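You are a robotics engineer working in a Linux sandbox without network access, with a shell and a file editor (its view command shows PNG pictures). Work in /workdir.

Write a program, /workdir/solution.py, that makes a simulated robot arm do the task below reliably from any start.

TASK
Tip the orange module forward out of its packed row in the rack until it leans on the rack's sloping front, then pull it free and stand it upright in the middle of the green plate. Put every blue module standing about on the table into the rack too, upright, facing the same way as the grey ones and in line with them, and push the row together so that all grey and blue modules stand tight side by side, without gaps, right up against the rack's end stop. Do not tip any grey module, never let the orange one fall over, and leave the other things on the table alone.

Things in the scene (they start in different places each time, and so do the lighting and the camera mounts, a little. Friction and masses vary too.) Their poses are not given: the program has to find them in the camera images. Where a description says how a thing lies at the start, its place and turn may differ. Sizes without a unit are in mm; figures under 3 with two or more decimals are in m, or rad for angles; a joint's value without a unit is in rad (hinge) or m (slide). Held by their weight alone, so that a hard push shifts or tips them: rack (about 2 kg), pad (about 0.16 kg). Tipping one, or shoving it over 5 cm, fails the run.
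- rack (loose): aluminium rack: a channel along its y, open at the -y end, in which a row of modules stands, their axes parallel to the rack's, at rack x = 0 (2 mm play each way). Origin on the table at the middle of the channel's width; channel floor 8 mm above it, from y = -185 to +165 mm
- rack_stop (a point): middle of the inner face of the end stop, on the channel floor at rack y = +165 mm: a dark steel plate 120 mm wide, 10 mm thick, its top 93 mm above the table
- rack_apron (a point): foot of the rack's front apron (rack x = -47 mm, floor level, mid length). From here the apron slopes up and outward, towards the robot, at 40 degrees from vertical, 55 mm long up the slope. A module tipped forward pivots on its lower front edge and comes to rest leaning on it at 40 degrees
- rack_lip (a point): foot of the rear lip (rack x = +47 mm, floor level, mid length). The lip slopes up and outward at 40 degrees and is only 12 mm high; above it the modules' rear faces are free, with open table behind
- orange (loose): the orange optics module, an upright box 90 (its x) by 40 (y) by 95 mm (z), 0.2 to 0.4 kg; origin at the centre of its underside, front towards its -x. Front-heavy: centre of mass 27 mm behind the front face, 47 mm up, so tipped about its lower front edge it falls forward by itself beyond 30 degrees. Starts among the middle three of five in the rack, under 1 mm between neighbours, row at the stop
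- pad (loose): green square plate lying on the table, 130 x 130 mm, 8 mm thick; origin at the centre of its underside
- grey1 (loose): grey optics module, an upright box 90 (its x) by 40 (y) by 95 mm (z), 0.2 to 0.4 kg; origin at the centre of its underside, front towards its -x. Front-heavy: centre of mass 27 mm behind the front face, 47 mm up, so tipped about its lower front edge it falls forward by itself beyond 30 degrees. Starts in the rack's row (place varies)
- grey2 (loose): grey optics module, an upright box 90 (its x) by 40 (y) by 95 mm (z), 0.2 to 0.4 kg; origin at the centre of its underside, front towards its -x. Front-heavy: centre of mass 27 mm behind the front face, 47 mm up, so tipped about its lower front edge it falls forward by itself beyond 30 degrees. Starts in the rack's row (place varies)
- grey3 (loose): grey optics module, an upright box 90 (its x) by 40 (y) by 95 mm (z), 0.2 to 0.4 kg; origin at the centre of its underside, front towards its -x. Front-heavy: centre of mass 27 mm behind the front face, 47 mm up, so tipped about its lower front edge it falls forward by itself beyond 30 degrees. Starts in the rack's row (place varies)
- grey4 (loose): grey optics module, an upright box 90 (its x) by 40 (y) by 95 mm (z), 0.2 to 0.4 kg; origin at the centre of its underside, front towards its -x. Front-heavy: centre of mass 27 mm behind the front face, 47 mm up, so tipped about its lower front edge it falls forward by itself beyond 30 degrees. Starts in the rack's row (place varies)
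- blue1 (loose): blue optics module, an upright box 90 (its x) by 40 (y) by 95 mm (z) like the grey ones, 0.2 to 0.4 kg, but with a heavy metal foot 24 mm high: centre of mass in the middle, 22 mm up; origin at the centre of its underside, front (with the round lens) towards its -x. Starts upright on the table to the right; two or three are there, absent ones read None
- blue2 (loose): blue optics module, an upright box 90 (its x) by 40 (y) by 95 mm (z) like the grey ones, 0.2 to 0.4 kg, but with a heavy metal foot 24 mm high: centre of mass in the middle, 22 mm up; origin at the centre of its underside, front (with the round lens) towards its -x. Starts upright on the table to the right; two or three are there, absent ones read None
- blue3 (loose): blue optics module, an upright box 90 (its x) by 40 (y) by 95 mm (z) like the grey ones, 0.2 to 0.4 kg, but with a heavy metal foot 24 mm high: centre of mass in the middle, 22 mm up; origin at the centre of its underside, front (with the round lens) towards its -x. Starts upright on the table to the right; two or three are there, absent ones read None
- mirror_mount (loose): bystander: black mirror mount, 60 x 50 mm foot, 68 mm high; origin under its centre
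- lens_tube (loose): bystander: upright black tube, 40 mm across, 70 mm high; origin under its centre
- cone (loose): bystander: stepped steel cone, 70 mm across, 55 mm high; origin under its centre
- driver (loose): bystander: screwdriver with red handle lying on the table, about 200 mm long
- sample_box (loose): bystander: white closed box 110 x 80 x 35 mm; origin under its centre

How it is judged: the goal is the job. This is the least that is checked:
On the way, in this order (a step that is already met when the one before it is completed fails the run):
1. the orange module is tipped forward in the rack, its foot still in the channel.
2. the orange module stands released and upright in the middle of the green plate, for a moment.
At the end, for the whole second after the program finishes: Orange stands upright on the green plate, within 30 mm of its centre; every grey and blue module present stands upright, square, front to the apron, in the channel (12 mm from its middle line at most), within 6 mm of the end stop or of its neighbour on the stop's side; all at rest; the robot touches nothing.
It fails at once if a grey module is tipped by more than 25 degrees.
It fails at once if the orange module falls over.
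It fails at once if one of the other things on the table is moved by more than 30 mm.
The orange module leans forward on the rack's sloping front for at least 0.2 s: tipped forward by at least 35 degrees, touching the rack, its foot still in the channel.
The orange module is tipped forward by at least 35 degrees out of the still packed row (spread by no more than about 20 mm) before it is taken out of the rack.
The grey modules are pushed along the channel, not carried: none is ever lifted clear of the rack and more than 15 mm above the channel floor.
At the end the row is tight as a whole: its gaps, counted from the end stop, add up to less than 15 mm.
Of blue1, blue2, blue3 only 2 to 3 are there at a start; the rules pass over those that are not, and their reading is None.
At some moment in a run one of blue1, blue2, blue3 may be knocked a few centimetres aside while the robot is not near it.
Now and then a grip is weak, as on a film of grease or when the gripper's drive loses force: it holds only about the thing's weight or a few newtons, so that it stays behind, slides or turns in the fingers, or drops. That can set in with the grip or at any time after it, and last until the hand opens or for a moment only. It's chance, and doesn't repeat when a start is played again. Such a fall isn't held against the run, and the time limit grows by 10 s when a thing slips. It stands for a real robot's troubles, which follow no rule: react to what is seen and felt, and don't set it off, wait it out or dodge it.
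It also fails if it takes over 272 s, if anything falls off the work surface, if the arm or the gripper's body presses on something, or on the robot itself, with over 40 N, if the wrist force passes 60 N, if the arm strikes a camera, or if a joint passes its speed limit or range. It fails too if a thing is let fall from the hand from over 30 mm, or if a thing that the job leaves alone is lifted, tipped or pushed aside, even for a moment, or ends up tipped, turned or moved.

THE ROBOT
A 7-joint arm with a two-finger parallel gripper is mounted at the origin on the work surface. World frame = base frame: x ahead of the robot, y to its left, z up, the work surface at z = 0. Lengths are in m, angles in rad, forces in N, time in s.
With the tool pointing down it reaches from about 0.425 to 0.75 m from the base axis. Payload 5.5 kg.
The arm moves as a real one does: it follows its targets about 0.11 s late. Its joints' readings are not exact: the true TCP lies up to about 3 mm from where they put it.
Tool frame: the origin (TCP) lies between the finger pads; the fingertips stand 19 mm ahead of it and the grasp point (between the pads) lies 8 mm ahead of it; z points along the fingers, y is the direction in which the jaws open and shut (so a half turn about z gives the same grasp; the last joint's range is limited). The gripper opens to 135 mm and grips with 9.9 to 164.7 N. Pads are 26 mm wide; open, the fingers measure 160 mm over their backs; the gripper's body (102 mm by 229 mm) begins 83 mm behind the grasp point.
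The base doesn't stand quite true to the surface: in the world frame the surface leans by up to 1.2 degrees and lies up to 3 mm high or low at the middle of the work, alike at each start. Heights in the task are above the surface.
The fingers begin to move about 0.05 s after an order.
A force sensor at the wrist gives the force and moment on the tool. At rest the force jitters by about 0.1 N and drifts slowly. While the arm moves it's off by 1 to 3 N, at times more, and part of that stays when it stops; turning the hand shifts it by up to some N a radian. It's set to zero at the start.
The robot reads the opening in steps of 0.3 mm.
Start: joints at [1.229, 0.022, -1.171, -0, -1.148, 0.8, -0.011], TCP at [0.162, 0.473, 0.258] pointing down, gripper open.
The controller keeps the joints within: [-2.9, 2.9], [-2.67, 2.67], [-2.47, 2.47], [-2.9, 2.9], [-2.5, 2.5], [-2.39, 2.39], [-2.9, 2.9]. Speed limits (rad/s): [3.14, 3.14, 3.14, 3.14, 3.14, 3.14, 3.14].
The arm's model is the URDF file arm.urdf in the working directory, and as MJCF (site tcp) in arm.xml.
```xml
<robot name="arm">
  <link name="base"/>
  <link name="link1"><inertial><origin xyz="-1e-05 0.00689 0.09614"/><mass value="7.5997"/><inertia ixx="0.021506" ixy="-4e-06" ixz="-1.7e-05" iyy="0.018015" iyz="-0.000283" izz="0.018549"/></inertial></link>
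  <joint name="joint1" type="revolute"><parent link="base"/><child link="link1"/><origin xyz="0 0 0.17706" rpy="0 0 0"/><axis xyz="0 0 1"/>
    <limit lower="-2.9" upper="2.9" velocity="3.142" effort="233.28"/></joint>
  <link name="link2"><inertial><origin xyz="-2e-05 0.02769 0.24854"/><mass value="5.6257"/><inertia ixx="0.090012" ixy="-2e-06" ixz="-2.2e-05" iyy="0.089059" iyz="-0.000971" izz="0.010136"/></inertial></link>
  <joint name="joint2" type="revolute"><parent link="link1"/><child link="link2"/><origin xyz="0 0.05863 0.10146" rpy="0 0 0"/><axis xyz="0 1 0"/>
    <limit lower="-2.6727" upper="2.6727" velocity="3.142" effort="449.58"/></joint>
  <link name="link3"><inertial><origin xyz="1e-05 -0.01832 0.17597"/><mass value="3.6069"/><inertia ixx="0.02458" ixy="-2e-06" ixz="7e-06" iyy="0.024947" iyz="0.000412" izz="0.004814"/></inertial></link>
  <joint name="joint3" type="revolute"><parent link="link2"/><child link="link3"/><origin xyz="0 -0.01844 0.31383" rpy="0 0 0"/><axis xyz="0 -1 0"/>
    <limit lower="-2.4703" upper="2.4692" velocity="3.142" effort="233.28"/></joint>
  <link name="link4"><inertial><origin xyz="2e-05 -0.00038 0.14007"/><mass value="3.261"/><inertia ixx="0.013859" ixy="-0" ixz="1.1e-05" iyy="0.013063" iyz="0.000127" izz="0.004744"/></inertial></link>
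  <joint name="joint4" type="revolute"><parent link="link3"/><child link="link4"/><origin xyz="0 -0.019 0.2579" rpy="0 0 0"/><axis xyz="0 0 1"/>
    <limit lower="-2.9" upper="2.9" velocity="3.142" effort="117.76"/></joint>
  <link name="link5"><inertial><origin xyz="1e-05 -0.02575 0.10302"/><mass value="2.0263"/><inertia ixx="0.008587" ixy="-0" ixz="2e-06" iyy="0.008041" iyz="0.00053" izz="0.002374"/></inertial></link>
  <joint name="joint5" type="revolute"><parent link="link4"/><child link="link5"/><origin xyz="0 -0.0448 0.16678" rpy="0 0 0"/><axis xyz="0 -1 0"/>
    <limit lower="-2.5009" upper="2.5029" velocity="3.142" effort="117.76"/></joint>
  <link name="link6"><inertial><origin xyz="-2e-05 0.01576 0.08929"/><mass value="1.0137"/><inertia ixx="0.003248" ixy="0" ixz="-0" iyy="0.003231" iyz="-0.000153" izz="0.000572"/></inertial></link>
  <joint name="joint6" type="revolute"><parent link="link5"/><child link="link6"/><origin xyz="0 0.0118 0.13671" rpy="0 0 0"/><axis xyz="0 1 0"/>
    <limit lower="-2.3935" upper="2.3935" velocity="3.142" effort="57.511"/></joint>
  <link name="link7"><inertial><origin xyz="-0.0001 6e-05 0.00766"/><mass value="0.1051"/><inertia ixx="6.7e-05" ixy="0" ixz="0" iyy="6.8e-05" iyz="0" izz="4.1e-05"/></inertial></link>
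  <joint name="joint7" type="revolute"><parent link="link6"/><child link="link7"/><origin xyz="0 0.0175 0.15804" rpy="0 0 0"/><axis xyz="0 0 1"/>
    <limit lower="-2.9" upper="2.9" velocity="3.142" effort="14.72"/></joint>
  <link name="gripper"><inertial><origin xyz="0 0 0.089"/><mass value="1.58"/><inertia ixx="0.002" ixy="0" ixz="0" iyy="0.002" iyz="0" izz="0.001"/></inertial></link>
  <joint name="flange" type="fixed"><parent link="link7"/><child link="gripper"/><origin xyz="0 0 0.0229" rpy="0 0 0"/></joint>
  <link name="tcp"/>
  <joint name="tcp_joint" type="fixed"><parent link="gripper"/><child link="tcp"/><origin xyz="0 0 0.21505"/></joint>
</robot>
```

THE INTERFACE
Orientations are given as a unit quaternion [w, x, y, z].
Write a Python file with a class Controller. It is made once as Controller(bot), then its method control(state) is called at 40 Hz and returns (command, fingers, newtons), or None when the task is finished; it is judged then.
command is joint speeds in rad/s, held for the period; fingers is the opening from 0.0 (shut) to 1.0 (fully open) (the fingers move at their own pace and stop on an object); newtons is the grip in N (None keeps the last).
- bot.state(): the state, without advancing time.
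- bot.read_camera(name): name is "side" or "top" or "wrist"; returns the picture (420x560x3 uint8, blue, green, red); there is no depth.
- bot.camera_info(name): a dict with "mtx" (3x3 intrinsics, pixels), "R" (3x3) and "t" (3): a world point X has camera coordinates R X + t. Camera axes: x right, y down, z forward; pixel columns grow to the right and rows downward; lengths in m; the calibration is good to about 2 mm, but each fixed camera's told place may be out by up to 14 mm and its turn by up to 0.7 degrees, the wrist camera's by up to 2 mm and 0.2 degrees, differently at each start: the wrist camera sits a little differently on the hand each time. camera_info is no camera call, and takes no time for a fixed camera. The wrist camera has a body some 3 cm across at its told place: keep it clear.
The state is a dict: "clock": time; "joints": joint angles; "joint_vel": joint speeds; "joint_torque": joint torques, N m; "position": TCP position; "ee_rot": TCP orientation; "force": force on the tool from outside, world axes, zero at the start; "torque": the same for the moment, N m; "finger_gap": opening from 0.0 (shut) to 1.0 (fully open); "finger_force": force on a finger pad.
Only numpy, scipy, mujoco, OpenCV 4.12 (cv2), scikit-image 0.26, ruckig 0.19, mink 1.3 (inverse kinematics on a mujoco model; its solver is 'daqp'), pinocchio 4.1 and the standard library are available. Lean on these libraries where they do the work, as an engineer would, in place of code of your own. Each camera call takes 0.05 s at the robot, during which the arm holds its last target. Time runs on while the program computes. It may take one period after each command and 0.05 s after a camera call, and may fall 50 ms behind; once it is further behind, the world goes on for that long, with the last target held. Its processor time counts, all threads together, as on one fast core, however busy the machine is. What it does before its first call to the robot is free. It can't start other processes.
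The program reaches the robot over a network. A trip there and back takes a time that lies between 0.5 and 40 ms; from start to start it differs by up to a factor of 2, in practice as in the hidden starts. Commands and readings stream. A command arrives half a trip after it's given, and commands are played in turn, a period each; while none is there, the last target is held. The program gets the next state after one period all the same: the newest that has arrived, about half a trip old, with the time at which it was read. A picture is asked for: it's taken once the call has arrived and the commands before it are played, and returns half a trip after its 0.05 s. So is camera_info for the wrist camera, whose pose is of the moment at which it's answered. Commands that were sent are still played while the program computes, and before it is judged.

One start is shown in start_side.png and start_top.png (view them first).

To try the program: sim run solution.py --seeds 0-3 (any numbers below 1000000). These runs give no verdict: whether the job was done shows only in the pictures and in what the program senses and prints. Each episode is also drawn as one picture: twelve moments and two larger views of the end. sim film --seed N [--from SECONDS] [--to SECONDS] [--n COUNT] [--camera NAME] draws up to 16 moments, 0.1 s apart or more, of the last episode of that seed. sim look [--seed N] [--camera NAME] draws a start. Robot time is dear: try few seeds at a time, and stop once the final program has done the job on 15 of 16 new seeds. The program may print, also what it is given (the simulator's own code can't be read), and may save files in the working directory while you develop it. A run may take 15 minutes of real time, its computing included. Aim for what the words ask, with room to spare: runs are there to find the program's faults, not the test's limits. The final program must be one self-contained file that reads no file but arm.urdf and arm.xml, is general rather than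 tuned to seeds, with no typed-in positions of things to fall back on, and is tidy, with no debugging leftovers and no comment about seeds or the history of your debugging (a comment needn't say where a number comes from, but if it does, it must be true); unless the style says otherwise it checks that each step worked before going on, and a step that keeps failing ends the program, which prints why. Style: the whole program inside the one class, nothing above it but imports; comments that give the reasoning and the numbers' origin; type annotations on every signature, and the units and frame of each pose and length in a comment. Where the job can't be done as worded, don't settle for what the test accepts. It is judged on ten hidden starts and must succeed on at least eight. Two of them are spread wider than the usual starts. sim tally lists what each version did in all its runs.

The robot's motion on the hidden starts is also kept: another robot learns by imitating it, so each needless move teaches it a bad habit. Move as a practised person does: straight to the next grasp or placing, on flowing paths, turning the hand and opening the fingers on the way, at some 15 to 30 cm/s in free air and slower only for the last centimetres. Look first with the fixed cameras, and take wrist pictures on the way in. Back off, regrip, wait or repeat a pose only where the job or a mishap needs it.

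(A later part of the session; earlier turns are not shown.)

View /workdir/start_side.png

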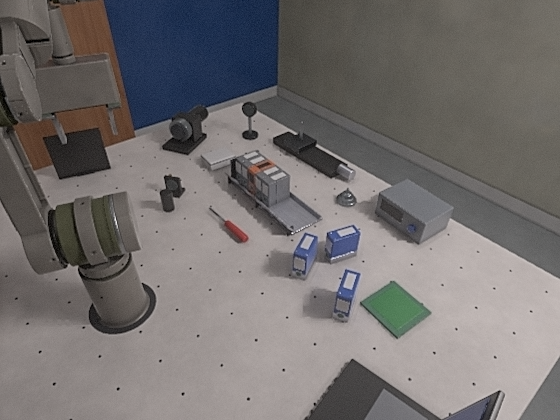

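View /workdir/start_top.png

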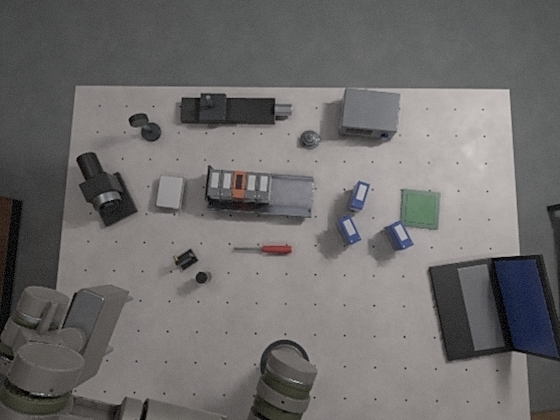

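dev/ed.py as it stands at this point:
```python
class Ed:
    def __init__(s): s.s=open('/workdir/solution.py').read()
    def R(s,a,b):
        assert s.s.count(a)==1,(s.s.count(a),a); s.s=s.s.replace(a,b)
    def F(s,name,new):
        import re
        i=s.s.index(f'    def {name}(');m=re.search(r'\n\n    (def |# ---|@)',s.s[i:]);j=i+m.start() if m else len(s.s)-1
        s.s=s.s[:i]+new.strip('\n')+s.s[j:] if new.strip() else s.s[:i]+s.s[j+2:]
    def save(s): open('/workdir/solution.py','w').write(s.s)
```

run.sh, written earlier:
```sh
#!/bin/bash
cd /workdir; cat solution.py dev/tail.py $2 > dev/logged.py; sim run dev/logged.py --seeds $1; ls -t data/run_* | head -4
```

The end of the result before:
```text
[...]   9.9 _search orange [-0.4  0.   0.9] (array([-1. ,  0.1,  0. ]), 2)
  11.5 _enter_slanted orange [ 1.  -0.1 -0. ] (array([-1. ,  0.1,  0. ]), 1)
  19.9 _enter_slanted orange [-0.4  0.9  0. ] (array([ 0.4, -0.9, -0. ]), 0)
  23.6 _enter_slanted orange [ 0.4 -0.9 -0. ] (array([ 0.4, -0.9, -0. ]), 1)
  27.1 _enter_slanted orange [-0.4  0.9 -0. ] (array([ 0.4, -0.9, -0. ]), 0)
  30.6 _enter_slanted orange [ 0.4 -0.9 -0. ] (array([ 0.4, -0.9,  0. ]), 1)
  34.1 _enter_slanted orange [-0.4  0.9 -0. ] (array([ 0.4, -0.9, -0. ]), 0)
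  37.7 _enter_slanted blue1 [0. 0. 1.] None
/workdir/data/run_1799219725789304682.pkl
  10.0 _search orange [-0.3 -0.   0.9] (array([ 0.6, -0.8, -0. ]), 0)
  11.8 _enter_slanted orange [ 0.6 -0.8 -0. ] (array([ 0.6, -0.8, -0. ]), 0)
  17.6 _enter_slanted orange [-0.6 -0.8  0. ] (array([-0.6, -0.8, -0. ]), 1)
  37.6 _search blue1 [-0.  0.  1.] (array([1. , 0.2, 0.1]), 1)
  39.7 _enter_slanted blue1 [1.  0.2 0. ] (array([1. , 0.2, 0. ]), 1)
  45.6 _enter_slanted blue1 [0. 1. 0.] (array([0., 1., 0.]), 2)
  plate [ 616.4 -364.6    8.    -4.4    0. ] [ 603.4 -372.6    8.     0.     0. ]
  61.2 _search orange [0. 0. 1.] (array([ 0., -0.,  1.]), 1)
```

```bash
cd /workdir; cat > dev/e11.py <<'E'
from ed import Ed
e=Ed();R=e.R;F=e.F
R('''            else:
                # A lying module's quarter''','''            elif lean < 0 and name == "orange":
                continue  # the camera could not confirm that this end is its top
            else:
                # A lying module's quarter''')
R("self._apart(self.plate, seen) < 0.018","self._apart(self.plate, seen) < 0.022")
e.save()
E
python dev/e11.py; cat > dev/inj3.py <<'E'
    def _inject(s,r):
        if r is None: return r
        d=s.__dict__.setdefault('_d',{})
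        if s.held is None: d['hz']=None; return r
        z=s.state['position'][2]
        if d.get('hz') is None: d['hz']=z; d['n']=d.get('n',0)+1; d['t']=None
        n=d['n']; loose=(r[0],(s.held.width+.0012)/.135,r[2])
        if n==1:   # stays behind in the slot
            return loose if z<d['hz']+.035 else r
        if n==2:   # momentary slip while it is being righted
            if d['t'] is None and z>.185: d['t']=s.time; print('INJECT slide orange')
            return loose if d['t'] is not None and s.time-d['t']<.03 else r
        if s.held.name!='orange' and 'push' not in d and z<.09 and abs(s._in_row(s._tool(s.state))[0])<.01 and s._in_row(s._tool(s.state))[1]>-.2: d['push']=n; print('INJECT push')
        if d.get('push')==n: return loose
        if len(s.done)==2 and d.setdefault('b',n)==n:
            if d['t'] is None and z>.17: d['t']=s.time; print('INJECT slide blue')
            return loose if d['t'] is not None and s.time-d['t']<.03 else r
        return r
E
rm data/run_1799219315*; dev/run.sh 9,10 dev/inj3.py; dev/run.sh 6 dev/inj2.py
```

```text
seed 9: ran (51.78 s, 0.31 s of it while the program computed)
  peaks (forces smoothed over 0.04 s; joint_speed as a share of its limit): {'wrist_N': 20.81, 'joint_speed': 0.74}
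  printed:
    orange leans by 41 degrees
    7.8 s, orange: it slipped out of the fingers
    orange leans by 41 degrees
    INJECT slide orange
    orange has slipped by 21 mm in the fingers
    orange stands 2 mm off the plate's centre
    INJECT push
    blue3 stands -5.5 mm short of its place, stop felt: False
    25.7 s, blue3: the row is not tight yet
    blue3 stands 3.2 mm short of its place, stop felt: True
    29.9 s, blue3: the row is not tight yet
    blue3 stands 2.6 mm short of its place, stop felt: True
    INJECT slide blue
    blue2 has slipped by 22 mm in the fingers
    blue2 stands 0.3 mm short of its place, stop felt: True
    blue1 stands 0.2 mm short of its place, stop felt: True
    Done: the orange module is on the plate and the row is tight.
seed 10: ran (40.63 s, 0.23 s of it while the program computed)
  peaks (forces smoothed over 0.04 s; joint_speed as a share of its limit): {'wrist_N': 12.3, 'joint_speed': 0.74}
  printed:
    orange leans by 43 degrees
    7.6 s, orange: it slipped out of the fingers
    orange leans by 43 degrees
    INJECT slide orange
    orange has slipped by 15 mm in the fingers
    orange stands 1 mm off the plate's centre
    INJECT push
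    blue2 stands -4.1 mm short of its place, stop felt: False
    25.8 s, blue2: the row is not tight yet
    blue2 stands 1.0 mm short of its place, stop felt: True
    INJECT slide blue
    blue1 has slipped by 23 mm in the fingers
    blue1 stands -0.5 mm short of its place, stop felt: True
    Done: the orange module is on the plate and the row is tight.
seed 9 drawn, picture: /workdir/pics/film_17_9.png
seed 10 drawn, picture: /workdir/pics/film_17_10.png
2 run
data/run_1799220096306845478.pkl
data/run_1799220096407619472.pkl
data/run_1799219725789304682.pkl
data/run_1799219725273929633.pkl
seed 6: ran (54.22 s, 0.23 s of it while the program computed)
  peaks (forces smoothed over 0.04 s; joint_speed as a share of its limit): {'wrist_N': 15.47, 'joint_speed': 0.72}
  printed:
    orange leans by 43 degrees
    INJECT orange [ 0.50567957 -0.02592418  0.20547825]
    8.9 s, orange: it slipped out of the fingers
    orange leans by 90 degrees
    orange leans by 90 degrees
    orange stands 1 mm off the plate's centre
    blue2 stands -3.8 mm short of its place, stop felt: True
    INJECT blue [ 0.43643966 -0.07379777  0.17412212]
    36.1 s, blue1: it slipped out of the fingers
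    blue1 leans by 71 degrees
    blue1 stands 0.0 mm short of its place, stop felt: True
    Done: the orange module is on the plate and the row is tight.
seed 6 drawn, picture: /workdir/pics/film_18_6.png
1 run
data/run_1799220259365240679.pkl
data/run_1799220096306845478.pkl
data/run_1799220096407619472.pkl
data/run_1799219725789304682.pkl
```

View /workdir/pics/film_18_6.png

```bash
cd /workdir; for k in -2 -3; do python dev/show.py $k | tail -1; done; python dev/show.py -3 12 53 >/dev/null
```

View /workdir/dev/b.png

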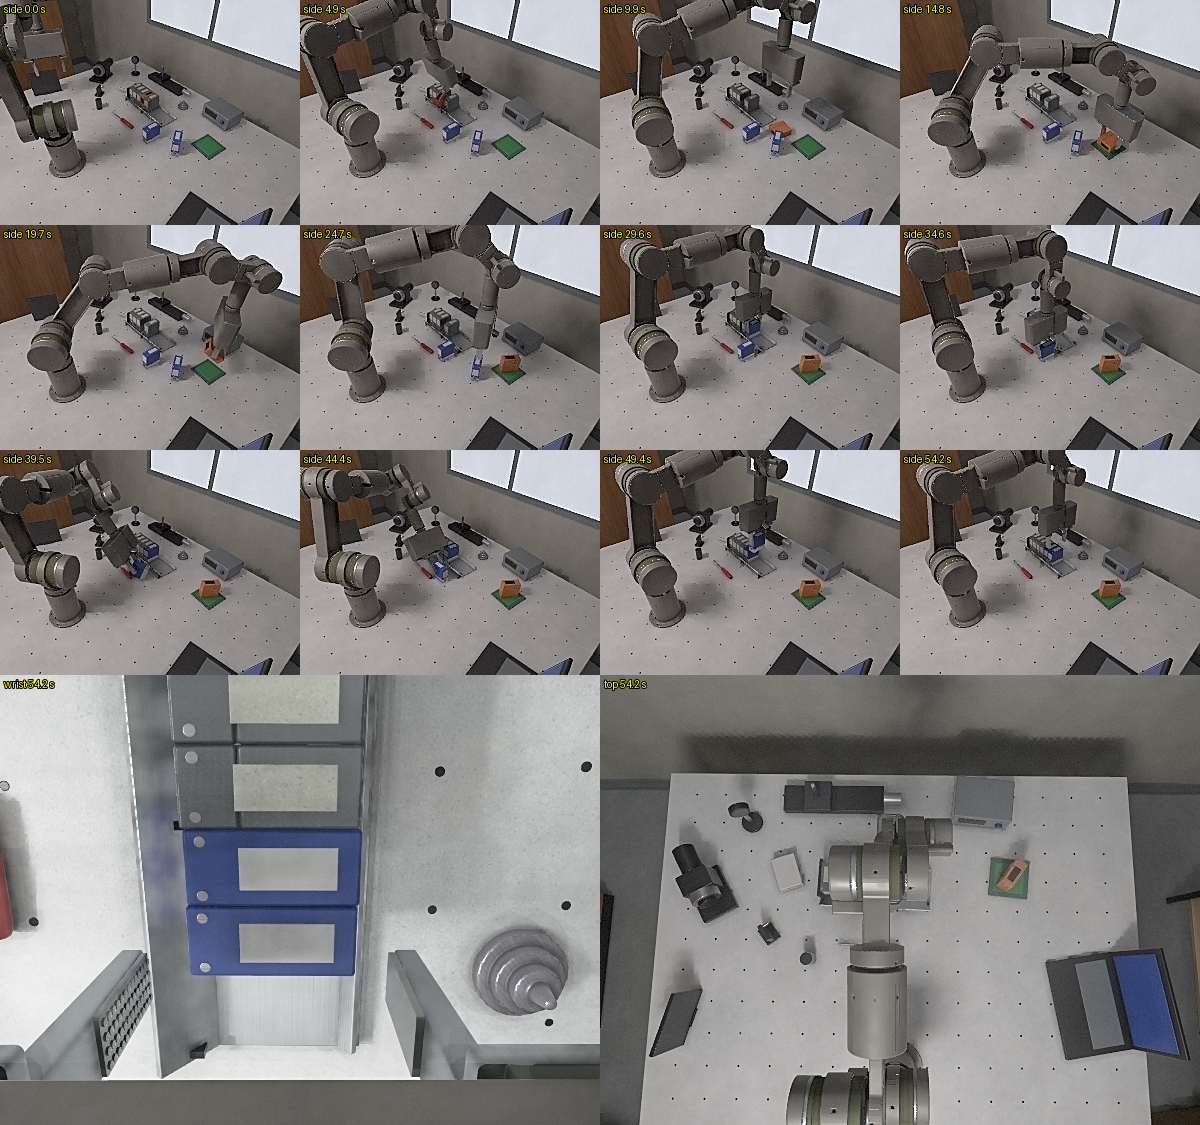

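```text
39.08  [595.2  20.  160.  -95.7   0.1] [ 0.1 -0.3  0.6] cpu 275
50.23  [603.6   9.1 160.  -85.7  -0.6] [-0.9 -0.4  0.2] cpu 251
```

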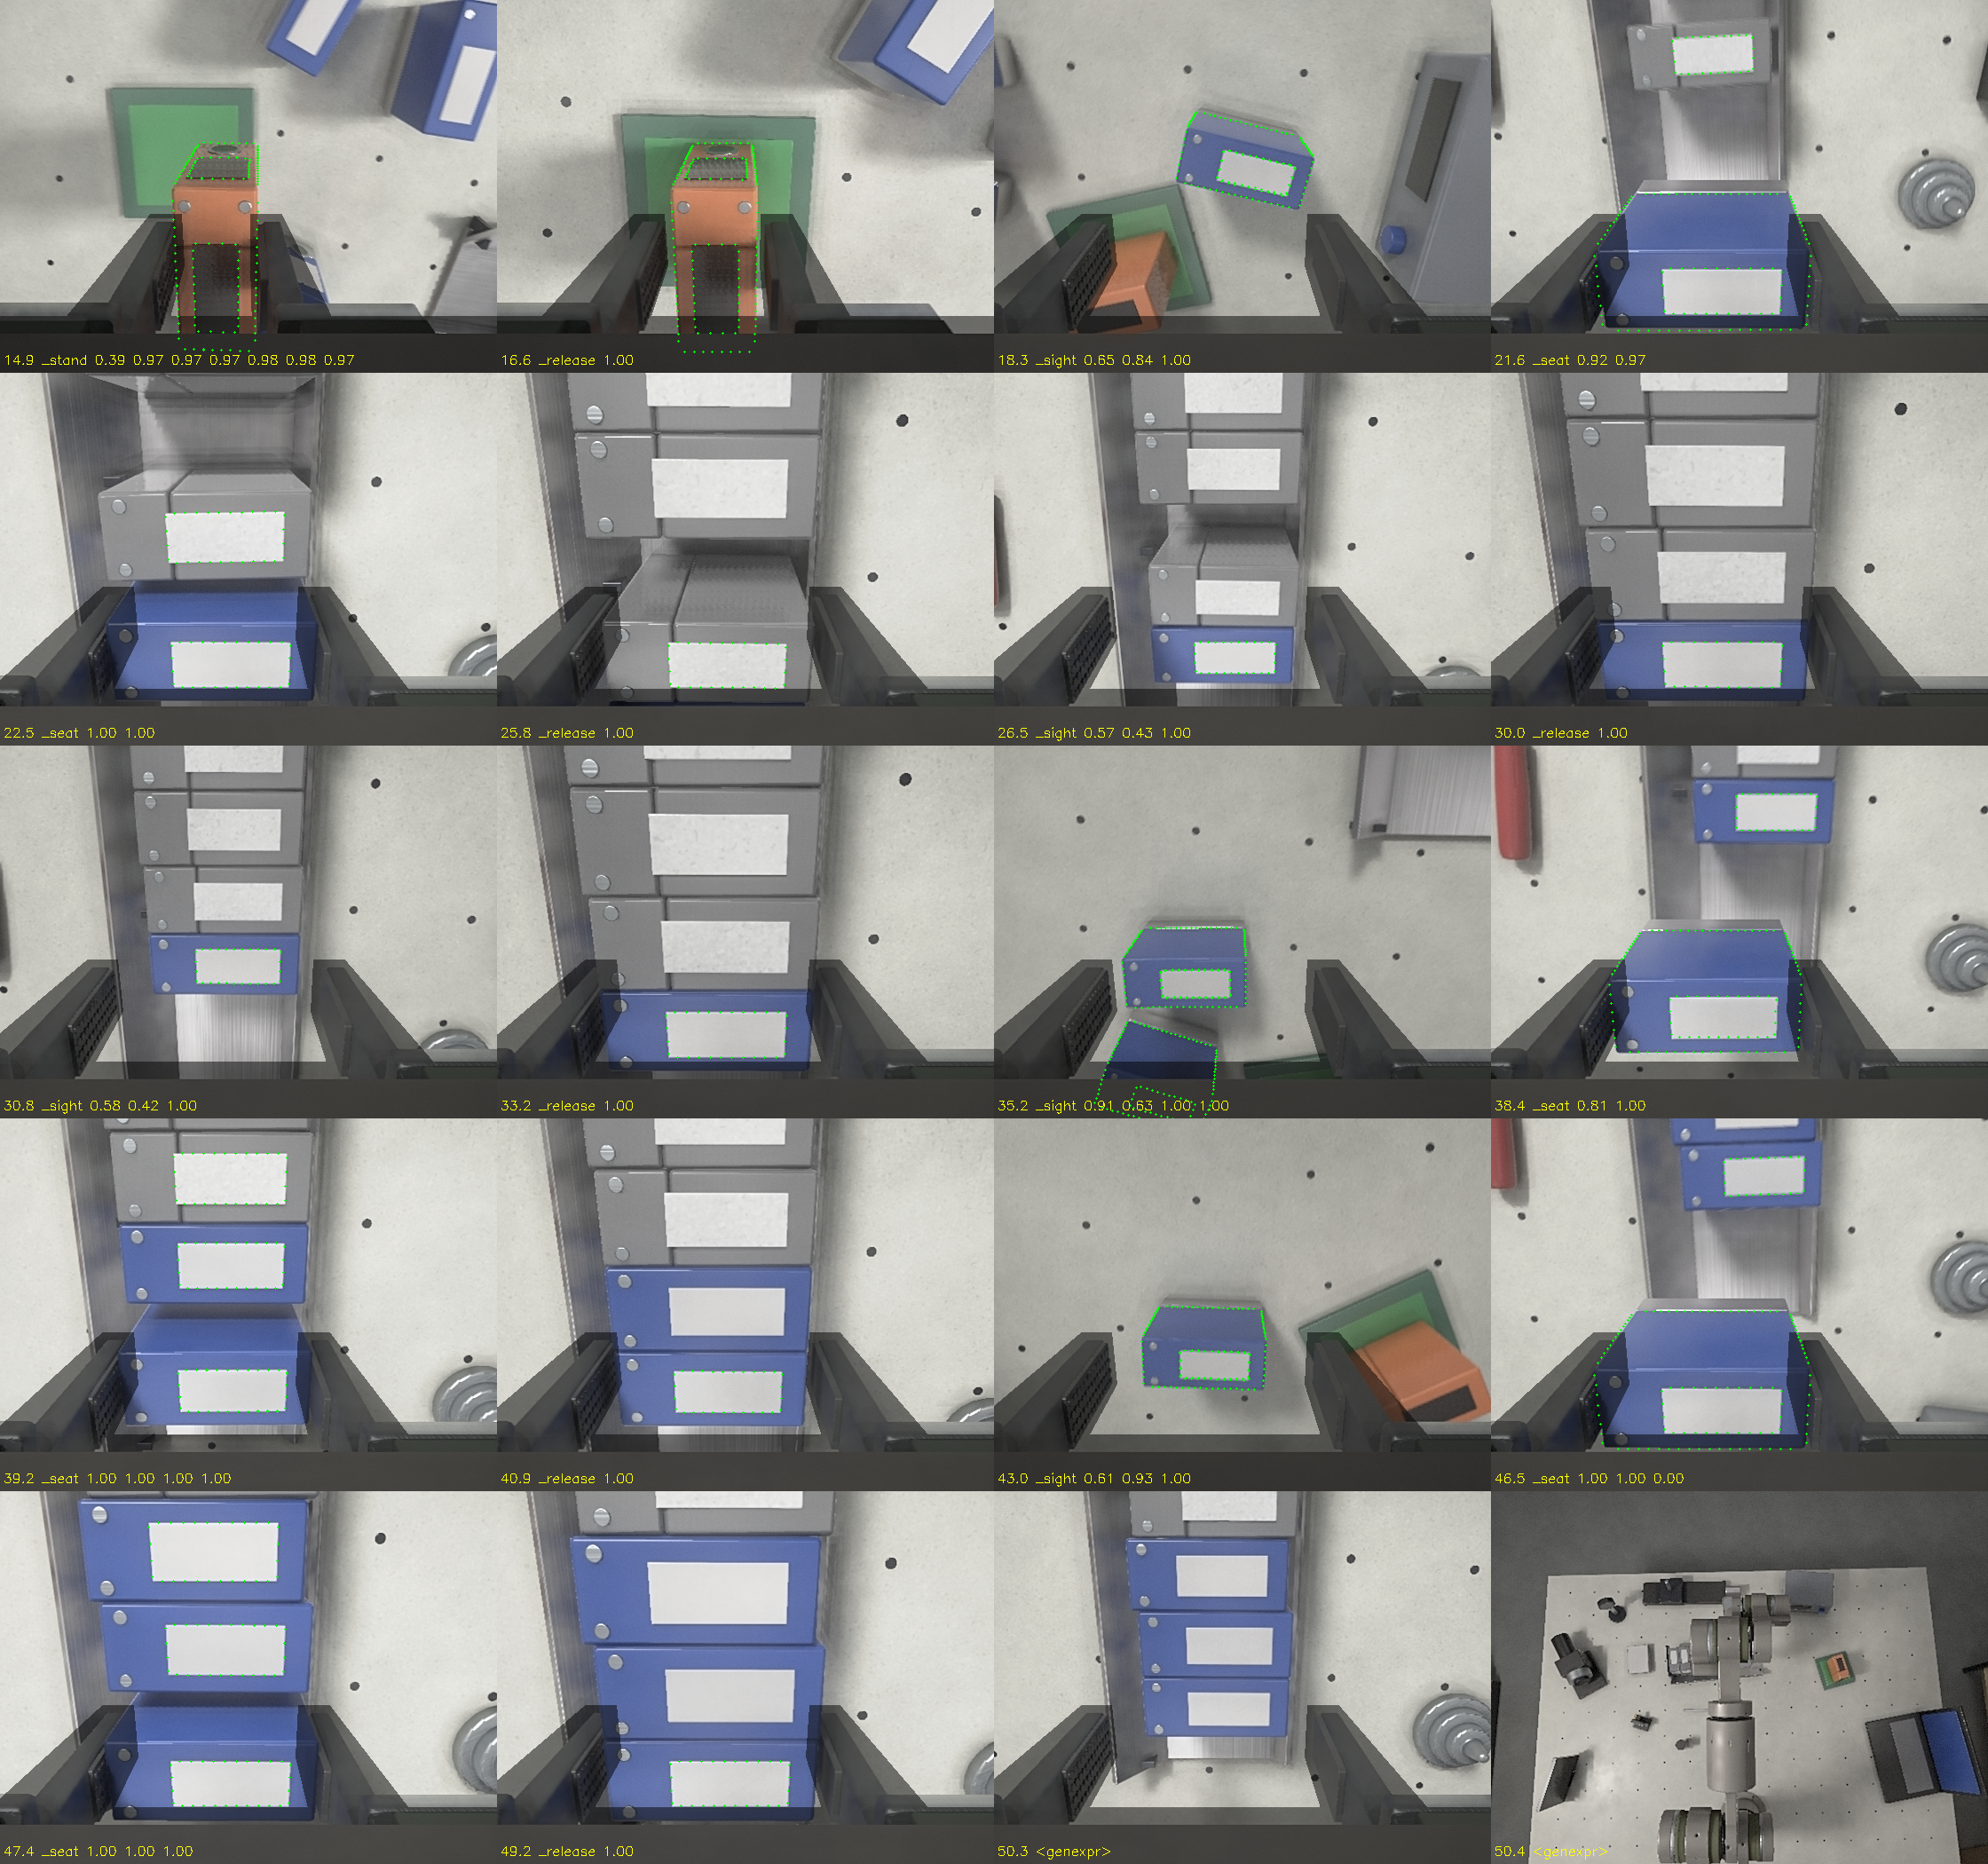

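```bash
cd /workdir; cat solution.py | head -560
```

```bash
cd /workdir; sed -n 561,900p solution.py
```

```bash
cd /workdir; sed -n '901,$p' solution.py
```

```text
from __future__ import annotations

import itertools
from collections import Counter, deque
from typing import Any, Callable, Iterator, NamedTuple

import cv2
import mink
import mujoco
import numpy as np
import ruckig
from scipy.optimize import linear_sum_assignment
from scipy.spatial.transform import Rotation


class Controller:
    """Takes the orange module out of the rack and closes the row with the blue ones.

    Shut fingers tip the orange module from behind; it is then taken by its sides,
    which the tipping has freed. A blue module is taken by its front and rear, so no
    finger comes between it and the row, and the one grasp both places it and pushes
    the row up to the stop.

    Units are m, rad, s and N. Unless a comment names another frame, everything is in
    the table frame: the world frame moved so that z = 0 is the work surface.
    A "pose" is a 4x4 matrix. A "hand" is (x, y, z, yaw, tilt) of the TCP: at yaw 0 the
    jaws open along y and the camera is on the -x side; tilt turns the hand about the
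    jaw axis, from pointing down, and leans it to the camera's side when positive.
    The job is a generator that yields once per control period.
    """

    class Mishap(Exception):
        """A step did not work; the job backs off and takes it up again."""

    class View(NamedTuple):
        """A picture, ready to measure in."""
        # Grey levels. Under a colour's name: how much of it there is. Under "white" and
        # "black": brightness, signed so that a label of that shade is low.
        contrast: dict[str, np.ndarray]
        usable: np.ndarray               # 1 where the gripper does not hide the scene
        mtx: np.ndarray                  # intrinsics, pixels
        camera: np.ndarray               # pose of the camera
        tool: np.ndarray                 # pose of the TCP when the picture was taken

    class Move(NamedTuple):
        """One stroke of the hand. Strokes that overlap in time add up to a curve."""
        start: float                          # s of commanded time
        progress: ruckig.Trajectory           # runs from 0 to 1
        path: Callable[[float], np.ndarray]   # progress -> hand, less the hand at the end

    class Grasp(NamedTuple):
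        """How to take a module, and where it goes."""
        name: str
        hand: np.ndarray
        width: float              # m between the pads when they hold it
        spot: np.ndarray | None   # pose to stand it at; None for the end of the row

    PERIOD = 0.025  # s

    # The surface in the world frame, the same at every start: its height (m) under
    # the base axis and its slopes along x and y. Measured by touching it at four
    # places; the table's hole pattern in the wrist camera gave the same slopes.
    SURFACE = (0.0009, -0.0043, 0.0111)

    # From the task sheet, m. Module sizes are in the module's frame.
    SIZE = np.array([0.090, 0.040, 0.095])
    FOOT = 0.024       # height of a blue module's bare metal foot
    BALANCE = -0.018   # x of the orange module's centre of mass
    FLOOR = 0.008      # height of the channel floor, and of the plate
    PLATE = 0.130
    LEAN = np.radians(40)
    OPENING = 0.135
    TIP = 0.019        # fingertips ahead of the TCP
    PAD = 0.008        # grasp point ahead of the TCP
    REACH = 0.75       # of the arm; a square this far to each side of AHEAD is searched
    AHEAD = np.array([0.5, 0.0, 0.0])
    DOWN = np.array([0.0, 0.0, -1.0])

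    # Labels in the module's frame, as centre and two half sides (m), measured in
    # rectified wrist pictures. The top label is off centre, which tells front from rear.
    TOP_LABEL = np.array([[0.008, 0, 0.095], [0.025, 0, 0], [0, 0.011, 0]])
    FRONT_LABEL = np.array([[-0.0453, 0, 0.062], [0, 0, 0.020], [0, 0.015, 0]])

    FAST = 0.28    # m/s in free air
    SLIDE = 0.06   # m/s along the channel
    GRIP = 22.0    # N: ample for 0.4 kg, yet a jammed module slips before the wrist's limit
    CARRY = 0.128  # m, underside of a carried module: 25 mm above the tallest thing passed
    HOVER = 0.19   # m, TCP height from which a standing module is seen clear of the fingers
    SPARE = 0.008  # m between each open finger and the module
    CELL = 0.002   # m per pixel of a plan view
    TRIES = 8      # attempts on one module before the program gives up

    def __init__(self, bot: Any) -> None:
        self.bot = bot
        model = mujoco.MjModel.from_xml_path("arm.xml")
        self.arm = mink.Configuration(model)
        self.limits = [mink.ConfigurationLimit(model, min_distance_from_limits=0.04)]
        self.tcp_task = mink.FrameTask("tcp", "site", position_cost=1.0, orientation_cost=0.5)
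        # The spare freedom keeps the elbow from folding up when the hand leans inwards.
        self.posture_task = mink.PostureTask(model, np.array([0, 1, 3, 3, 1, 1, 0]) * 2e-3)
        height, slope_x, slope_y = self.SURFACE
        self.to_world = self._pose([0, 0, height], [slope_y, -slope_x, 0])
        self.to_table = np.linalg.inv(self.to_world)
        self.outlines = {colour: self._outline(colour) for colour in ("orange", "blue", "white", "black")}

        self.state = bot.state()
        self.arm.update(self.state["joints"])
        self.posture_task.set_target(self.state["joints"])
        self.joints = np.array(self.state["joints"])  # the arm's target, rad
        # Read while the arm is at rest, so that later pictures need no second call.
        wrist = bot.camera_info("wrist")
        self.wrist_mtx = np.array(wrist["mtx"])
        self.mount = np.linalg.inv(self._tool(self.state)) @ self._camera(wrist)  # tool frame
        self.top_shift = np.zeros(3)  # m, corrects the top camera's told place

        self.time = 0.0                                  # s of commands given so far
        self.pace = 1.0                                  # how fast that time runs
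        self.goal = self._hand(self._tool(self.state))   # hand once all strokes have ended
        self.moves: list[Controller.Move] = []
        self.give = np.zeros((3, 0))   # columns: unit vectors along which the hand yields
        self.idle = np.zeros(3)        # N, the force reading when it began to yield
        self.forces: deque[np.ndarray] = deque(maxlen=20)  # N, the last half second
        self.opening = self.OPENING

        self.modules: dict[str, np.ndarray] = {}   # poses of "orange", "blue1", ...
        self.homes: list[np.ndarray] = []          # where blue ones stood: free of bystanders
        self.plate = np.eye(4)                     # pose of the middle of its top
        self.row: np.ndarray | None = None         # pose of the module at the end stop
        self.end = 0.0                             # m, row frame: y of the row's last module
        self.lost: set[str] = set()
        self.done: list[str] = []
        self.held: Controller.Grasp | None = None
        self.in_hand = np.eye(4)                   # pose of the held module, tool frame
        self.job = self._job()

    def control(self, state: dict[str, Any]) -> tuple[np.ndarray, float, float] | None:
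        """Advances the job by one period and turns the commanded hand into joint speeds."""
        self.state = state
        self.forces.append(np.array(state["force"]))
        try:
            next(self.job)
        except StopIteration:
            return None
        # Yielding 0.01 mm per N and period relieves 15 N/mm in 0.2 s, which is slower than
        # the loop's delay and so stable. The first 1.5 N may be the sensor's error.
        force = (self.forces[-1] - self.idle) @ self.give
        self.goal[:3] += self.give @ (force - np.clip(force, -1.5, 1.5)) * 1e-5
        self.time += self.PERIOD * self.pace
        self.moves = [m for m in self.moves if self.time < m.start + m.progress.duration]
        target = self.to_world @ self._tool_at(self._commanded())
        self.tcp_task.set_target(mink.SE3.from_matrix(target))
        for _ in range(2):
            step = mink.solve_ik(self.arm, [self.tcp_task, self.posture_task], 1.0, "daqp",
                                 damping=1e-4, limits=self.limits)
            self.arm.integrate_inplace(step, 1.0)
        speeds = (self.arm.q - self.joints) / self.PERIOD
        # Where a joint would pass 2.2 rad/s (its limit is 3.14) the strokes' clock slows
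        # down, which keeps the hand on its path.
        load = max(np.abs(speeds).max() / 2.2, 0.9)
        self.pace = float(np.clip(self.pace / load, 0.2, 1.0))
        speeds /= max(load / 1.15, 1.0)
        self.joints += speeds * self.PERIOD
        return speeds, self.opening / self.OPENING, self.GRIP

    # ------------------------------------------------------------------ the job

    def _job(self) -> Iterator[None]:
        """Works on one unfinished module after another, from whatever state it is in."""
        try:
            self._survey()
        except self.Mishap as mishap:
            print(f"Stopped: {mishap}.")
            return
        tries: Counter[str] = Counter()
        name, reviewed = "orange", False
        while name is not None:
            tries[name] += 1
            try:
                if self.held is None:
                    yield from self._fetch(name)
                if self.held is not None:
                    yield from self._seat(name) if self.held.spot is None else self._stand(name)
            except self.Mishap as mishap:
                print(f"{self.state['clock']:.1f} s, {name}: {mishap}")
                yield from self._back_off()
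            if name not in self.done and tries[name] >= self.TRIES:
                yield from self._rest()
                print(f"Stopped: {name} is not in place after {self.TRIES} attempts.")
                return
            if name in self.done:
                if len(self.done) == len(self.modules):
                    yield from self._rest()
                    if not reviewed:
                        self._review()
                    reviewed = True
                name = self._choose()
        print("Done: the orange module is on the plate and the row is tight.")

    def _choose(self) -> str | None:
        """The orange module first; then the nearest blue one with room for the fingers."""
        left = [name for name in self.modules if name not in self.done]
        return min(left, default=None, key=lambda name: (
            name != "orange",
            not self._in_channel(self.modules[name]),
            self._row_grasp(name, self.modules[name]) is None,
            np.linalg.norm(self.modules[name][:2, 3] - self.goal[:2])))

    def _fetch(self, name: str) -> Iterator[None]:
        """Goes to a module and grips it; the orange one is first tipped out of the row."""
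        if name in self.lost:
            yield from self._search(name)
        module = self.modules[name]
        if name == "orange" and self._on_plate(module):
            self.done.append(name)
            return
        if name == "orange" and self._upright(module) and (self.row is None or self._in_slot(module)):
            yield from self._tip()
        elif self._upright(module):
            yield from self._sight(name)
        grasp = self._plan(name)
        self.opening = grasp.width + 2 * self.SPARE
        if self._upright(self.modules[name]):
            yield from self._swoop(grasp.hand, grace=0.45, lead=0.0)
        else:
            grasp = yield from self._enter_slanted(name, grasp)
        yield from self._grip(name, grasp)

    def _tip(self) -> Iterator[None]:
        """Pushes the orange module's rear with shut fingers until it falls on the apron."""
        above = self._finger(self.modules["orange"], 0.008, 0.072, 0.0)
        above[2] = self.HOVER + 0.03  # from here the camera takes in the whole row
        yield from self._travel(above, 0.0, lead=0.28)
        self._read_row(self._look("wrist"))
        module = self.modules["orange"]
        yield from self._swoop(self._finger(module, 0.008, 0.072, 0.0), grace=0.55, lead=0.25)
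        yield from self._go(self._finger(module, 0.0, 0.072, 0.0), 0.04, lead=0.22)
        # The finger follows the rear face round the pivot, creeping up it so that friction
        # helps the tipping. Past 30 degrees the module falls; 37 frees a pinched one too.
        self._start(lambda s: self._finger(module, 0.0, 0.072 + 0.008 * s, np.radians(37) * s), 0.08)
        self.modules["orange"] = self._tipped(module, self.LEAN)
        yield from self._until(0.2)
        yield from self._go(self._finger(module, 0.0, self.SIZE[2] + 0.022, self.LEAN), lead=0.3)

    def _finger(self, module: np.ndarray, gap: float, height: float, angle: float) -> np.ndarray:
        """The hand whose fingertips' edge is gap (m) behind a module's rear face, height (m)
        up it, once the module is tipped by angle. The hand leans half as far, so that
        only this edge touches."""
        hand = np.r_[0, 0, 0, self._yaw(module), angle / 2]
        edge = self._tool_at(hand)[:3, :3] @ [0.013, 0, self.TIP]  # pads are 26 mm wide
        hand[:3] = self._place(self._tipped(module, angle), [self.SIZE[0] / 2 + gap, 0, height]) - edge
        return hand

    def _sight(self, name: str) -> Iterator[None]:
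        """Heads for a standing module, and on the way in measures it and its neighbours
        of the same colour: any of them may have been knocked."""
        grasp = self._plan(name)
        above = np.r_[grasp.hand[:2], self.HOVER, grasp.hand[3:]]
        yield from self._travel(above, grasp.width + 2 * self.SPARE, lead=0.3)
        view = self._look("wrist")
        if name in self._read_standing(view, self._colour(name), self.modules[name]):
            self.lost.add(name)
            raise self.Mishap("it is not standing where it was last seen")

    def _enter_slanted(self, name: str, grasp: Controller.Grasp) -> Iterator[None]:
        """Brings the fingers round a leaning or lying module; returns the grasp as made."""
        before = self._backed(grasp.hand, 0.058)  # the fingertips just clear the module
        if np.linalg.norm(before[:3] - self.goal[:3]) > 0.1 or abs(before[3] - self.goal[3]) > 0.2:
            yield from self._travel(np.r_[before[:2], self.HOVER, before[3:]], self.opening, lead=0.25)
        yield from self._go(before, 0.2, lead=0.1)
        view, expected = self._look("wrist"), self.modules[name]
        seen, match = self._fit(view, self._colour(name), expected, "free", 20)
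        if match < 0.5 or self._label_vote(view, self._colour(name), seen) < 0:
            # From above, a lying module's top and underside can look alike; from here not.
            seen = self._recognise(view, name)
        if seen is None:
            self.lost.add(name)
            raise self.Mishap("it is not seen from the side")
        self.modules[name] = seen
        if (seen[:3, 2] @ expected[:3, 2] < np.cos(np.radians(12))
                or np.abs(self._tool_at(grasp.hand)[:3, 1] @ seen[:3, :2]).max() < np.cos(np.radians(10))):
            raise self.Mishap("it does not lean or lie as expected")
< truncated lines 282-308 >
...  """Carries the held module to its spot, turning it on the way, and sets it down."""
        spot = self.held.spot
        yield from self._lift(name)
        yield from self._go(self._holding(spot, self.CARRY - self._lowest(spot)), lead=0.3)
        view = self._look("wrist")
        self._read_held(view, name)
        if name == "orange":
            spot[:2, 3] += self._read_plate(view)
        # Stop short by what the heights from the camera and the joints may be out.
        yield from self._swoop(self._holding(spot, 0.004), grace=0.35, lead=0.1)
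        if not (yield from self._feel(self.DOWN, 0.014, 0.012)):
            raise self.Mishap("it did not touch down")
        seen = yield from self._release(name, self._colour(name), spot)
        if name == "orange" and self._on_plate(seen):
            self.done.append(name)
            print(f"orange stands {self._apart(seen, self.plate) * 1e3:.0f} mm off the plate's centre")
        yield from self._withdraw()

    def _seat(self, name: str) -> Iterator[None]:
        """Lowers the held blue module into the channel and pushes the row to the stop."""
        behind = self.SIZE[1] + 0.012  # it comes down 12 mm clear of the row
        afloat = 0.003  # at this height the sloping walls leave 4.5 mm of play each way
        if not self._in_channel(self._tool_at(self.goal) @ self.in_hand):
            yield from self._lift(name)
            above = self._holding(self._slot(self.end - behind), self.CARRY - self.FLOOR)
            yield from self._go(above, lead=0.3)
            view = self._look("wrist")
            self._read_held(view, name)
            low = self._slot(self._read_row_end(view) - behind)
            yield from self._swoop(self._holding(low, afloat), grace=0.35, lead=0.1)
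            # A second picture, nearer and at almost no speed, for the last millimetre.
            # The row now hides the module's side, so its label alone is used.
            view = self._look("wrist")
            seen, match = self._fit(view, "white", view.tool @ self.in_hand, "shift", 12)
            if match > 0.7:
                self.in_hand = np.linalg.inv(view.tool) @ seen
            self._read_row_end(view)
        slot = -self.SIZE[1] * self._row_count()  # m, row frame: its y in a tight row
        along = self.row[:3, 1]
        self.give, self.idle = self.row[:3, :1], np.median(self.forces, axis=0)
        yield from self._go(self._holding(self._slot(slot - 0.002), afloat), self.SLIDE, lead=0.08)
        # The rack itself slides at about 9 N, so the push ends at the first rise in force
        # above the modules' friction, and in any case 7 mm past where that is due.
        firm = yield from self._feel(along, 0.009, 0.008)
        self.goal[:3] -= along * 0.0003  # slack, or rubbing on the row would feel like the floor
        yield from self._feel(self.DOWN, 0.008, 0.008)
        reached = self._in_row(self._tool(self.state) @ self.in_hand)[1]
        seen = yield from self._release(name, "white", self._slot(reached))
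        short = slot - self._in_row(seen)[1]
        print(f"{name} stands {short * 1e3:.1f} mm short of its place, stop felt: {firm}")
        if not self._in_channel(seen):
            self.lost.add(name)
            raise self.Mishap("it does not stand square in the channel")
        if short < 0.003:
            self.row[:3, 3] -= along * short  # follows the rack, should it have given way
        if not firm or short > 0.003:
            raise self.Mishap("the row is not tight yet")
        self.end = slot
        self.done.append(name)
        yield from self._withdraw()

    def _lift(self, name: str) -> Iterator[None]:
        """Takes the held module up to carrying height."""
        module = self._tool_at(self.goal) @ self.in_hand
        if name == "orange" and self._in_slot(module):
            # Out of the slot along a line steeper than the apron, so that it does not rub.
            out = self._tipped(self.row, self.LEAN - 0.15)[:3, 2]
            yield from self._go(self.goal + np.r_[out * 0.075, 0, 0], 0.15, lead=0.4)
            module = self._tool_at(self.goal) @ self.in_hand
        self.give = np.zeros((3, 0))
        rise = max(0.0, self.CARRY - self._lowest(module))
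        yield from self._go(self.goal + [0, 0, rise, 0, 0], lead=0.5)

    def _release(self, name: str, outline: str, expected: np.ndarray) -> Iterator[None]:
        """Opens the fingers; returns the pose in which the module then stands, measured
        with one of self.outlines near the pose expected."""
        self.give = np.zeros((3, 0))
        self.opening = self.held.width + 2 * self.SPARE
        self.held = None
        self.modules[name] = expected
        yield from self._wait(0.15)
        view = self._look("wrist")
        seen, match = self._fit(view, outline, self.modules[name], "upright", 14)
        overlap = self._overlap(self._mask(view, name), self._draw(view, self._colour(name), seen))
        if match < 0.6 or (outline == "orange" and overlap < 0.6):
            self.lost.add(name)
            raise self.Mishap("it does not stand between the fingers")
        self.modules[name] = seen
        return seen

    def _withdraw(self) -> Iterator[None]:
        """Draws the open fingers off a module, then up to where they clear everything."""
        if abs(self.goal[4]) > 0.1 and self.goal[2] < 0.15:
            yield from self._go(self._backed(self.goal, 0.06), lead=0.3)
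        yield from self._go(np.r_[self.goal[:2], max(self.goal[2], 0.16), self.goal[3:]], lead=0.42)

    def _back_off(self) -> Iterator[None]:
        """After a mishap, gets the fingers clear. What is still held stays held."""
        self.give = np.zeros((3, 0))
        try:
            if self.held is None:
                if self.opening == 0.0 and self._gap() > 0.03:
                    self.opening = min(self.OPENING, self._gap() + 2 * self.SPARE)
                    yield from self._wait(0.2)
                yield from self._withdraw()
        except self.Mishap as mishap:
            print(f"while backing off: {mishap}")

    def _search(self, name: str) -> Iterator[None]:
        """Finds a module that has dropped or been pushed, in whatever way it lies."""
        where = self.modules[name][:3, 3]
        for camera in (None, "top", "side"):
            if camera is not None:
                view = self._look(camera)
                blob = self._blob(view, name)
                if blob is None:
                    continue
                where = self._under(view, self._middle(blob), 0.04)
            # With it 3 cm to the camera's side, the fingers do not hide it.
            above = np.r_[where[:2], 0.24, self.goal[3], 0]
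            above[:2] -= 0.03 * self._tool_at(above)[:2, 0]
            reach = np.linalg.norm(above[:2])
            above[:2] *= np.clip(reach, 0.40, 0.74) / reach
            yield from self._travel(above, self.OPENING, lead=0.0)
            view = self._look("wrist")
            pose = self._recognise(view, name)
            if pose is not None:
                self.modules[name] = pose
                if name == "orange":  # in falling it may have pushed the plate or a blue one
                    self._read_plate(view)
                    self._read_standing(view, "blue", pose)
                    # Leaning in its slot, the rack fixes its pose better than a picture does.
                    leaning = self._tipped(self._slot(self._in_row(pose)[1]), self.LEAN)
                    if self._in_slot(pose) and pose[:3, 2] @ leaning[:3, 2] > np.cos(0.2):
                        self.modules[name] = leaning
                self.lost.discard(name)
                return
        raise self.Mishap("it cannot be found")

    def _review(self) -> None:
        """A last look at the row and the plate; whatever is amiss is taken up again."""
        wrist, top, side = (self._look(camera) for camera in ("wrist", "top", "side"))
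        seated = self._labelled(wrist, self._slot(self.end), 0.13)
        # The plate is measured afresh, so that the check does not rest on earlier pictures.
        plate = self._find_plate(top, self.plate[:3, 3], 0.2)
        self.plate = self.plate if plate is None else plate
        orange = self._standing(top, "orange", self.plate[:3, 3], 0.1)
        for name, pose in self.modules.items():
            if name == "orange":
                good = any(self._apart(self.plate, seen) < 0.022 for seen in orange)
            else:
                good = any(self._apart(pose, seen) < 0.006 for seen in seated)
            if not good:
                print(f"{name} is not seen where it belongs")
                self.done.remove(name)
                self.lost.add(name)
        # Glare that hid a blue module from one fixed camera will not hide it from both.
        for pose in (pose for view in (top, side)
                     for pose in self._standing(view, "blue", self.AHEAD, self.REACH)):
            if len(self.modules) < 4 and all(self._apart(pose, known) > 0.14 for other, known
                                             in self.modules.items() if other != "orange"):
                self.modules[f"blue{len(self.modules)}"] = pose

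    # ------------------------------------------------------------------ grasps

    def _plan(self, name: str) -> Controller.Grasp:
        """The best grasp there is room for: one that takes the module to its place; one
        that stands it up to be taken from there; or one that moves it, still lying, to
        where it can be stood up."""
        module = self.modules[name]
        grasp = self._row_grasp(name, module) if name != "orange" else None
        grasp = grasp or self._righting(name, module) or self._shifting(name, module)
        if grasp is None:
            self.lost.add(name)
            raise self.Mishap("there is no room to grasp it")
        return grasp

    def _righting(self, name: str, module: np.ndarray) -> Controller.Grasp | None:
        """A grasp from which one turn about the jaw axis stands the module up: the orange
        one on the plate, a blue one where its grasp for the row has room."""
        holds = []
        for axis, yaw in self._jaws(module, (1, 0)):
            lean = np.arctan2(-module[:2, 2] @ [np.cos(yaw), np.sin(yaw)], module[2, 2])
            if abs(lean) < np.radians(55):
                # In line with the module and above its centre of mass, where it hangs
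                # upright even in a weak grip. At this depth the fingertips stay 6 mm
                # ahead of the leaning orange module's neighbours.
                over = self.BALANCE if name == "orange" and axis == 1 else 0.0
                point, tilts = self._place(module, [over, 0, 0.069]), [lean, 0.75 * lean, 0.5 * lean]
            elif lean < 0 and name == "orange":
                continue  # the camera could not confirm that this end is its top
            else:
                # A lying module's quarter turn is shared between picking and placing.
                point = self._place(module, [0, 0, 0.058]) + [0, 0, 0.005]
                tilts = [share * lean for share in (0.45, 0.35, 0.55)]
            holds += [(self._backed(np.r_[point, yaw, tilt], self.PAD), axis) for tilt in tilts]
        return self._transfer(name, module, holds, np.eye(4),
                              lambda spot: name == "orange" or self._row_grasp(name, spot) is not None)

    def _shifting(self, name: str, module: np.ndarray) -> Controller.Grasp | None:
        """A grasp from straight above that lays the module where it can be stood up."""
        middle = self._place(module, [0, 0, self.SIZE[2] / 2])
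        up = np.abs(module[2, :3]).argmax()
        level = Rotation.align_vectors([0, 0, np.sign(module[2, up])], np.eye(3)[up])[0]
        rest = self._pose([0, 0, self.SIZE[up] / 2], level.as_rotvec()) @ self._pose(
            [0, 0, -self.SIZE[2] / 2], [0, 0, 0])
        holds = [(np.r_[middle + [0, 0, self.PAD + self.SIZE[up] / 6], yaw, 0], axis)
                 for axis, yaw in self._jaws(module, (1, 0, 2))]
        return self._transfer(name, module, holds, rest,
                              lambda spot: self._righting(name, spot) is not None)

    @staticmethod
    def _jaws(module: np.ndarray, axes: tuple[int, ...]) -> list[tuple[int, float]]:
        """The module's axes that are roughly level, each with both yaws that grip along it."""
        return [(axis, np.arctan2(-sign * module[0, axis], sign * module[1, axis]))
                for axis in axes for sign in (1, -1) if abs(module[2, axis]) < 0.5]

    def _transfer(self, name: str, module: np.ndarray, holds: list[tuple[np.ndarray, int]],
                  rest: np.ndarray, suits: Callable[[np.ndarray], bool]) -> Controller.Grasp | None:
        """The first of holds (a hand and the module's axis it grips along) that has room
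        both here and at a free spot that suits. rest is the module's pose on the spot."""
        if name == "orange":
            places = [self.plate]
        else:
            here = self._place(module, [0, 0, self.SIZE[2] / 2])
            places = [self._pose([x, y, 0], [0, 0, 0]) for x, y, _ in (here, *self.homes)]
        holds = [(self._hand(self._tool_at(hand)), self.SIZE[axis]) for hand, axis in holds]
        holds = [hold for hold in holds if self._possible(name, *hold)]
        turns = np.radians([0, 90, -90, 180, 30, -30, 60, -60, 120, -120, 150, -150])
        box = self._lattice(*self._corners(0.0)[[0, -1]])
        for place, (hand, width), turn in itertools.product(places, holds, turns):
            spot = place @ self._pose([0, 0, 0], [0, 0, turn]) @ rest
            final = self._hand(spot @ np.linalg.inv(module) @ self._tool_at(hand))
            # Raised by 2 cm, it must be as clear of its neighbours as of what it will rest on.
            if (self._possible(name, final, width)
                    and self._room(name, self._place(spot, box) + [0, 0, 0.02]) > 0.013 and suits(spot)):
                return self.Grasp(name, hand, width, spot)
        return None

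    def _row_grasp(self, name: str, module: np.ndarray) -> Controller.Grasp | None:
        """The grasp by front and rear that will have the camera facing down the row.
        It is as deep as leaves the top label in the camera's sight."""
        hand = np.r_[self._place(module, [0, 0, 0.069]), self._yaw(module) - np.pi / 2, 0]
        hand = self._hand(self._tool_at(hand))
        if self._upright(module) and self._possible(name, hand, self.SIZE[0]):
            return self.Grasp(name, hand, self.SIZE[0], None)
        return None

    def _possible(self, name: str, hand: np.ndarray, width: float) -> bool:
        """Whether the arm reaches a hand, and the open gripper has room there."""
        tool = self._tool_at(hand)
        # From the arm's model: joint 6 is 0.396 m behind the TCP, the shoulder 0.279 m up,
        # and the links between them are 0.875 m long.
```

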